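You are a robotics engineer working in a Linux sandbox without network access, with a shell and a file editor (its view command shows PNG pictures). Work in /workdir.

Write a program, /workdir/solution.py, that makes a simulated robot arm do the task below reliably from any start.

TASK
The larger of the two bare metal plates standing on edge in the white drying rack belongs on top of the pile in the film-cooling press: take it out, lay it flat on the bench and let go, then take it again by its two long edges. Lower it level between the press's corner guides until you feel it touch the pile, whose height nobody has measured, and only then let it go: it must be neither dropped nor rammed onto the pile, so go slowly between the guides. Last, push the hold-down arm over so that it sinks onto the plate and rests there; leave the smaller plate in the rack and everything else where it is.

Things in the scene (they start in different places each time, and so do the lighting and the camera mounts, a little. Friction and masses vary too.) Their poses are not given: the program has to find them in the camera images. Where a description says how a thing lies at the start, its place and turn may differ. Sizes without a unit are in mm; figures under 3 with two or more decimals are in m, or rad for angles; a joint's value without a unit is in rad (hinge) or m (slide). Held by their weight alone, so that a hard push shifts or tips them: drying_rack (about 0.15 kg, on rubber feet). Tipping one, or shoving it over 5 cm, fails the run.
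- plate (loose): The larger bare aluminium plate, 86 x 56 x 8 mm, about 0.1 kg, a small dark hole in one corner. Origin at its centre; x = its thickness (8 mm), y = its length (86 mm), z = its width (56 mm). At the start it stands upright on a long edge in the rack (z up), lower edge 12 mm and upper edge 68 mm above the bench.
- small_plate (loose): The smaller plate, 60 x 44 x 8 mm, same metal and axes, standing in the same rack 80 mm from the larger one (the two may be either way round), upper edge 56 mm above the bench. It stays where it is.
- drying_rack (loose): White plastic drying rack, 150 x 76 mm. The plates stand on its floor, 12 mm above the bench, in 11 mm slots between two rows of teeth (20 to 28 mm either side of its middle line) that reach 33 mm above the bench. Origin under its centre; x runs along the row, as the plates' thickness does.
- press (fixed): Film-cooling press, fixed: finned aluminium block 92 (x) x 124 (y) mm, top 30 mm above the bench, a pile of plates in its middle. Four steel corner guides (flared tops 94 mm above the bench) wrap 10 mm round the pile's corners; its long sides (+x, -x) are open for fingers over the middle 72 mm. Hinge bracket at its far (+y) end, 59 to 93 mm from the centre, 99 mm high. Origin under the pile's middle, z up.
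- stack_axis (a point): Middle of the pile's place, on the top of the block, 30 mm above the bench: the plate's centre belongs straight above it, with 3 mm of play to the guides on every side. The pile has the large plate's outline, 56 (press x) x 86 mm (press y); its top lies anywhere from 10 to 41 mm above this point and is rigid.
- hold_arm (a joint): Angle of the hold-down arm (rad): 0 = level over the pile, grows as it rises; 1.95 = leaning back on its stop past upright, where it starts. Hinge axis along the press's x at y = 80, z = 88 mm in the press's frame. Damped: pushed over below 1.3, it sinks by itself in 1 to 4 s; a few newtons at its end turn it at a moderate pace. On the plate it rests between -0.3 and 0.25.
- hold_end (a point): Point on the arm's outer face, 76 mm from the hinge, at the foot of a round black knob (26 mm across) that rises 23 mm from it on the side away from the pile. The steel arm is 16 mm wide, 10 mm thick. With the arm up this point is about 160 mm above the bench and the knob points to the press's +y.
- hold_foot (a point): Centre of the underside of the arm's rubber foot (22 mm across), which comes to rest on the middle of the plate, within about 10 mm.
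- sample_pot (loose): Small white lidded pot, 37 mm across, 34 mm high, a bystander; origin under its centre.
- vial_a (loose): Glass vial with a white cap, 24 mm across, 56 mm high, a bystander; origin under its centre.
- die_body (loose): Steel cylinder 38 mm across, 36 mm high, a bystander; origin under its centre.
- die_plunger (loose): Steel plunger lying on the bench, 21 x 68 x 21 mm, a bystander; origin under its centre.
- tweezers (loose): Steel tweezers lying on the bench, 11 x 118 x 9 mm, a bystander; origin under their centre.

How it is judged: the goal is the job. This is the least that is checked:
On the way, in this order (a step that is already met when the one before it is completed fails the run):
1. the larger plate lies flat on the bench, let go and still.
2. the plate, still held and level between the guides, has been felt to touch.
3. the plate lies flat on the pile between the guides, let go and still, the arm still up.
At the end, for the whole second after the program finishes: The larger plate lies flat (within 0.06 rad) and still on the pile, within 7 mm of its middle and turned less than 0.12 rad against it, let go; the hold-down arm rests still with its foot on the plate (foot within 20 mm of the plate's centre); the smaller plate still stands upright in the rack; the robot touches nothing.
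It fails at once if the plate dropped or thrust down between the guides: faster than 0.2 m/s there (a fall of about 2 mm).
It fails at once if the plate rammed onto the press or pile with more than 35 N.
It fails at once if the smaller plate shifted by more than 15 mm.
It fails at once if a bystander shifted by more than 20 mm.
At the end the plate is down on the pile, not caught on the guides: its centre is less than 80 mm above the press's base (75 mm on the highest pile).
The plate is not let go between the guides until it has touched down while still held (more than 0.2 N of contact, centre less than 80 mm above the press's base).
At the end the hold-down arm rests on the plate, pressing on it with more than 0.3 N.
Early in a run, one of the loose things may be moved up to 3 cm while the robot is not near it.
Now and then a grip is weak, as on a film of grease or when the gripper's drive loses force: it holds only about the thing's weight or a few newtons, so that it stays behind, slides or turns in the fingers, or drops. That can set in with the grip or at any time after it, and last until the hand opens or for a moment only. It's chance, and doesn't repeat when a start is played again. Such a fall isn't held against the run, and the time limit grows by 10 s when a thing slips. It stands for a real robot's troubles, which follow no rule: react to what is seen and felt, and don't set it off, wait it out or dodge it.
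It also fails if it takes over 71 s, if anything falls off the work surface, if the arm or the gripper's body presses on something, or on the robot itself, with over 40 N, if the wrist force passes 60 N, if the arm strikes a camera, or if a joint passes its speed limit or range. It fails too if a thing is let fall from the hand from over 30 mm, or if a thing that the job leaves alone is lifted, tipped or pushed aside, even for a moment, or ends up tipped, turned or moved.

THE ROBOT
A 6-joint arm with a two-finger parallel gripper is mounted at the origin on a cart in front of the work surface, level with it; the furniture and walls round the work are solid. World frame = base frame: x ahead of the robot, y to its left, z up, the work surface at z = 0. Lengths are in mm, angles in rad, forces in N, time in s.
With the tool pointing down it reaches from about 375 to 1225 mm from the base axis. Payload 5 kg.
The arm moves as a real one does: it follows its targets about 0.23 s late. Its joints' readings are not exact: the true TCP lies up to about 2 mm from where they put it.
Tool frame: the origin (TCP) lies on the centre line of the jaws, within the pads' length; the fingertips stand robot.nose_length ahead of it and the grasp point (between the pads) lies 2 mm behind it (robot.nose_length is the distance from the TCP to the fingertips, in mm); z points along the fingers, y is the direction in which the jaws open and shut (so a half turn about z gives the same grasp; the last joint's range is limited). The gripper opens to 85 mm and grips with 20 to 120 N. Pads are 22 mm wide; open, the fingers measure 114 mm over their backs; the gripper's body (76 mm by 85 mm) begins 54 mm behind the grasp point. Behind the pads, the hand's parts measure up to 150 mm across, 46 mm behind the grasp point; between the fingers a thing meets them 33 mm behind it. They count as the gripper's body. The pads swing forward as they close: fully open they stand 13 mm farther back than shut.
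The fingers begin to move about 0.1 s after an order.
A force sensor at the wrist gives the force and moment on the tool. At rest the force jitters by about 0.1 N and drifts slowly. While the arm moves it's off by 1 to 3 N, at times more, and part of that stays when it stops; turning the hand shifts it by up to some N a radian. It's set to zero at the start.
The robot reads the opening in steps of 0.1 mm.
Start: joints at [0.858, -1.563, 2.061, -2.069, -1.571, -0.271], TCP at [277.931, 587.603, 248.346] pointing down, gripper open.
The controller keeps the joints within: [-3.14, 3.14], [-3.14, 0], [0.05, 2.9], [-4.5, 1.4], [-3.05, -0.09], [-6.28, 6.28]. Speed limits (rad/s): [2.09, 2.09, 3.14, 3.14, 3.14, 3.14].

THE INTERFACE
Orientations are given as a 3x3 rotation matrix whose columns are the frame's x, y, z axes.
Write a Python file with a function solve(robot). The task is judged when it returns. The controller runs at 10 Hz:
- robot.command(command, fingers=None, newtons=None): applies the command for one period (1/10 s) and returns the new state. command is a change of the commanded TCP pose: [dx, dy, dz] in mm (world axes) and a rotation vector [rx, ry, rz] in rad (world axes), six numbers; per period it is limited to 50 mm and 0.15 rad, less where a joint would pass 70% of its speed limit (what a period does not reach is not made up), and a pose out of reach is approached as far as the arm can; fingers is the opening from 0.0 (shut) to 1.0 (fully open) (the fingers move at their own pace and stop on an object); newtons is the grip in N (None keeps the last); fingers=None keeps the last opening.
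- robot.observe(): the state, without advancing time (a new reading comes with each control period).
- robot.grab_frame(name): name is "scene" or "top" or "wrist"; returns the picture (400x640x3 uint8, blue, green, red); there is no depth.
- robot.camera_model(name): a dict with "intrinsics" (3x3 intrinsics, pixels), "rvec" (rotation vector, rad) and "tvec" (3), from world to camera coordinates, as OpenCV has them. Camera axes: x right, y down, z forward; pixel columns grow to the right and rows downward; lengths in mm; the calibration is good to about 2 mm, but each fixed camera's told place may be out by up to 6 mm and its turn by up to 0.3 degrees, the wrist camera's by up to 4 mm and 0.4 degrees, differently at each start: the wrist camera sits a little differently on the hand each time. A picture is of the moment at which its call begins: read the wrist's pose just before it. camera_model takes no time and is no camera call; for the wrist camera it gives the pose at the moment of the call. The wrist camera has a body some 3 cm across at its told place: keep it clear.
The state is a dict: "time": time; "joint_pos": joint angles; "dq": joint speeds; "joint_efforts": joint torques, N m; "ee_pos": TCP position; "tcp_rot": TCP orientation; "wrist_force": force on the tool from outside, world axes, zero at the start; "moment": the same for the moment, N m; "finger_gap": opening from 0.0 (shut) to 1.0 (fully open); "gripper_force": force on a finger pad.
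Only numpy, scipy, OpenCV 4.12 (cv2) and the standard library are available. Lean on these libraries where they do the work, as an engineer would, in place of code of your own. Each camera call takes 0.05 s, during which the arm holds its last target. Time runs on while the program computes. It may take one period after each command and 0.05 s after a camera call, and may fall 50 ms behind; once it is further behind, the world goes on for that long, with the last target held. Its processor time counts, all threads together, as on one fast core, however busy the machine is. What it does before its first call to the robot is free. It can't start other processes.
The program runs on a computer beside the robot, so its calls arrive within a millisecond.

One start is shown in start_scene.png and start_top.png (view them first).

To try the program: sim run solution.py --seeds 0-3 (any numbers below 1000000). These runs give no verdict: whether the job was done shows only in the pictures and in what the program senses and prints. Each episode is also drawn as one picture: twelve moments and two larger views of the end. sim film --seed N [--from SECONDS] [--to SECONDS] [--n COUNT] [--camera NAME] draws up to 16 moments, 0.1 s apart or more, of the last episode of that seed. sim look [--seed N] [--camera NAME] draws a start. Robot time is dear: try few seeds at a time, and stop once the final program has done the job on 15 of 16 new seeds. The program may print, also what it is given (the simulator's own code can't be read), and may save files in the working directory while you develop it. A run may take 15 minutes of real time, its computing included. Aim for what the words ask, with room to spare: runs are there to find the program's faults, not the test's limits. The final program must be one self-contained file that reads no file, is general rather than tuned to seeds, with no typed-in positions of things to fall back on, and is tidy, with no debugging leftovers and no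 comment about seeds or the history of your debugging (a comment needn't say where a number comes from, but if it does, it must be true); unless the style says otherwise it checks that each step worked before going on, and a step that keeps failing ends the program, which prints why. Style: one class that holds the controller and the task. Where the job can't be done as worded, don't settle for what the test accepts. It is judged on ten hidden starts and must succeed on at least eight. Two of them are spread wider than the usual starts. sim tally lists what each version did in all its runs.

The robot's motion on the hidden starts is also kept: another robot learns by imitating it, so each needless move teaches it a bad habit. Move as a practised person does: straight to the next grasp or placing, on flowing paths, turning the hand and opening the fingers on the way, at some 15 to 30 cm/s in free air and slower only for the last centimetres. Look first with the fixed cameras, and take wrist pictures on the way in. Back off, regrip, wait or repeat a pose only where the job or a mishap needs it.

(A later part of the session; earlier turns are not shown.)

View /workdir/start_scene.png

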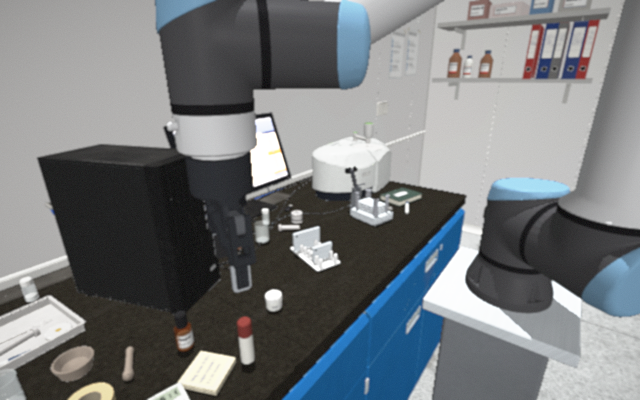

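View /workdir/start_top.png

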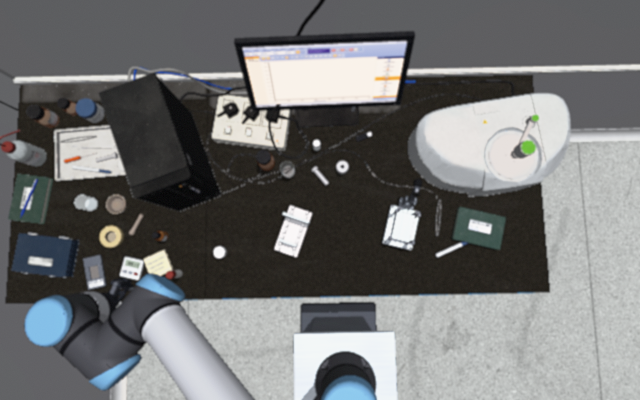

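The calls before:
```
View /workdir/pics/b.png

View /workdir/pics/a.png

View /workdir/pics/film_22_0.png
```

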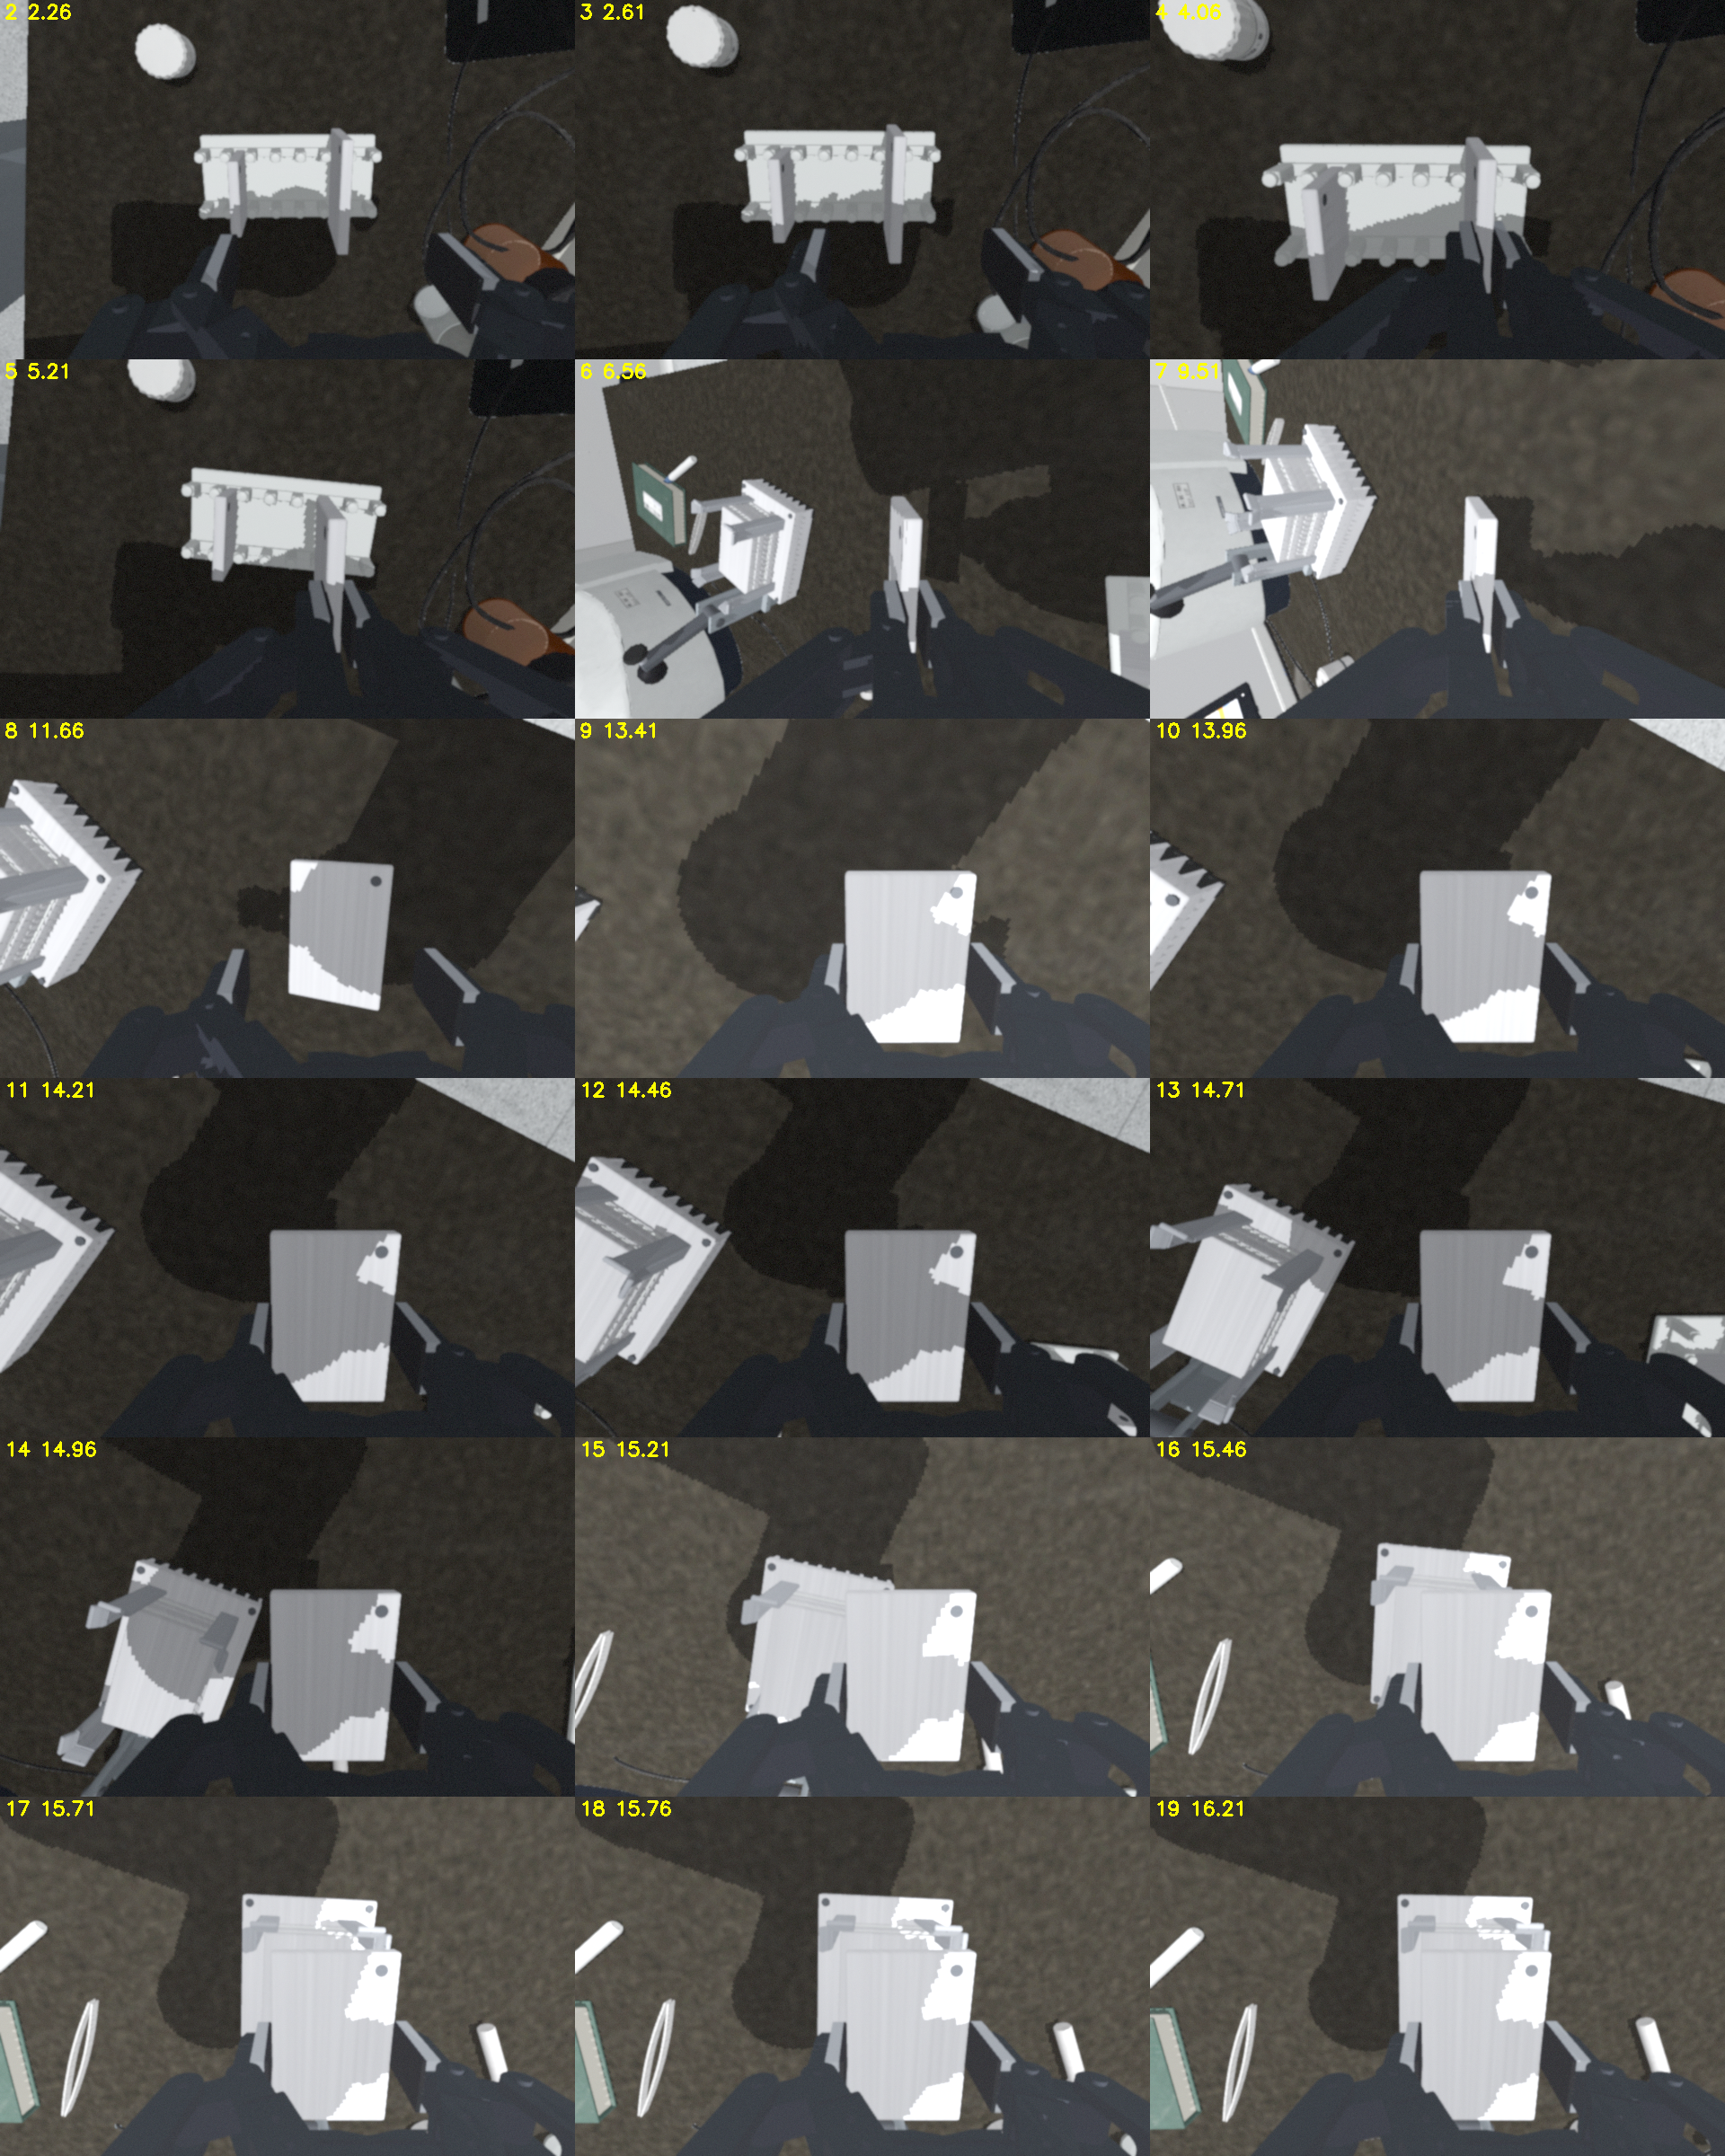

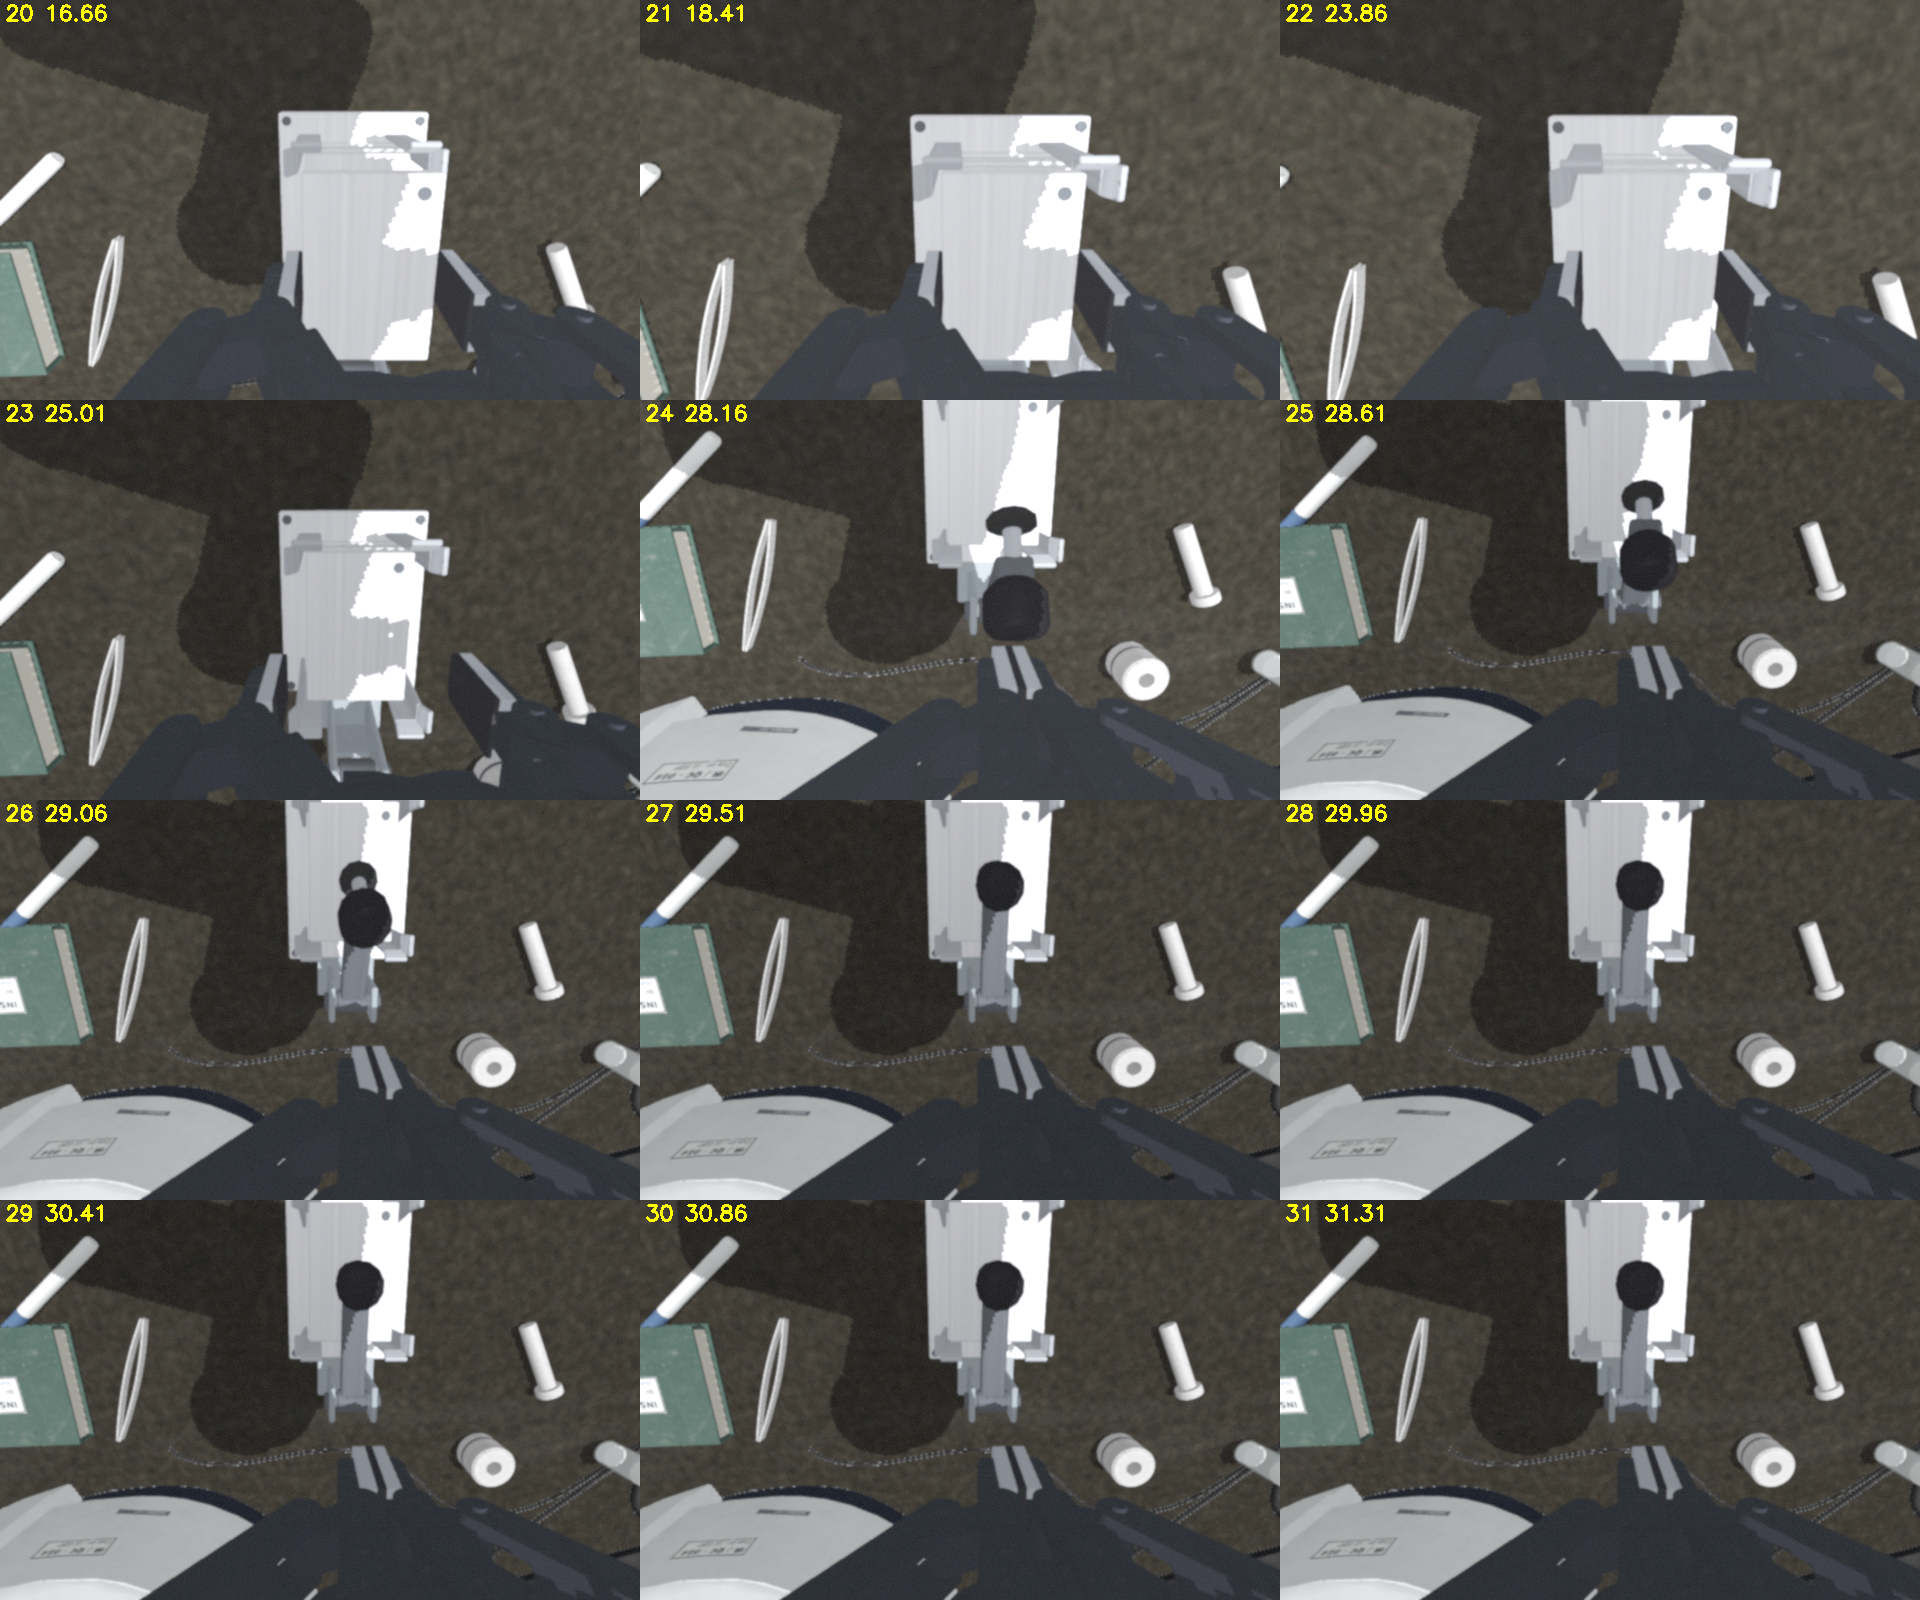

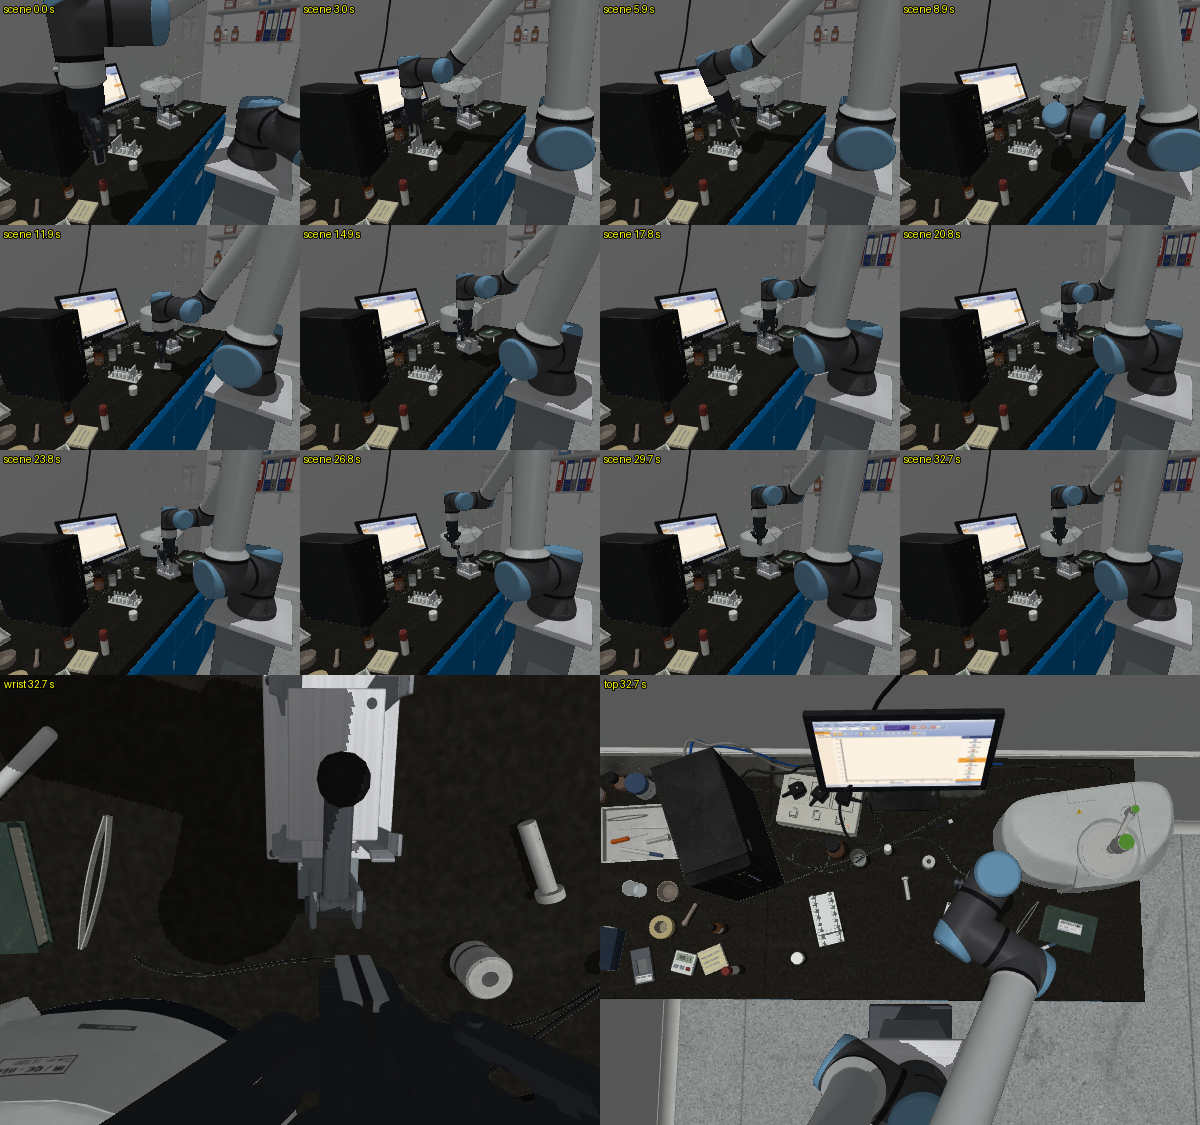

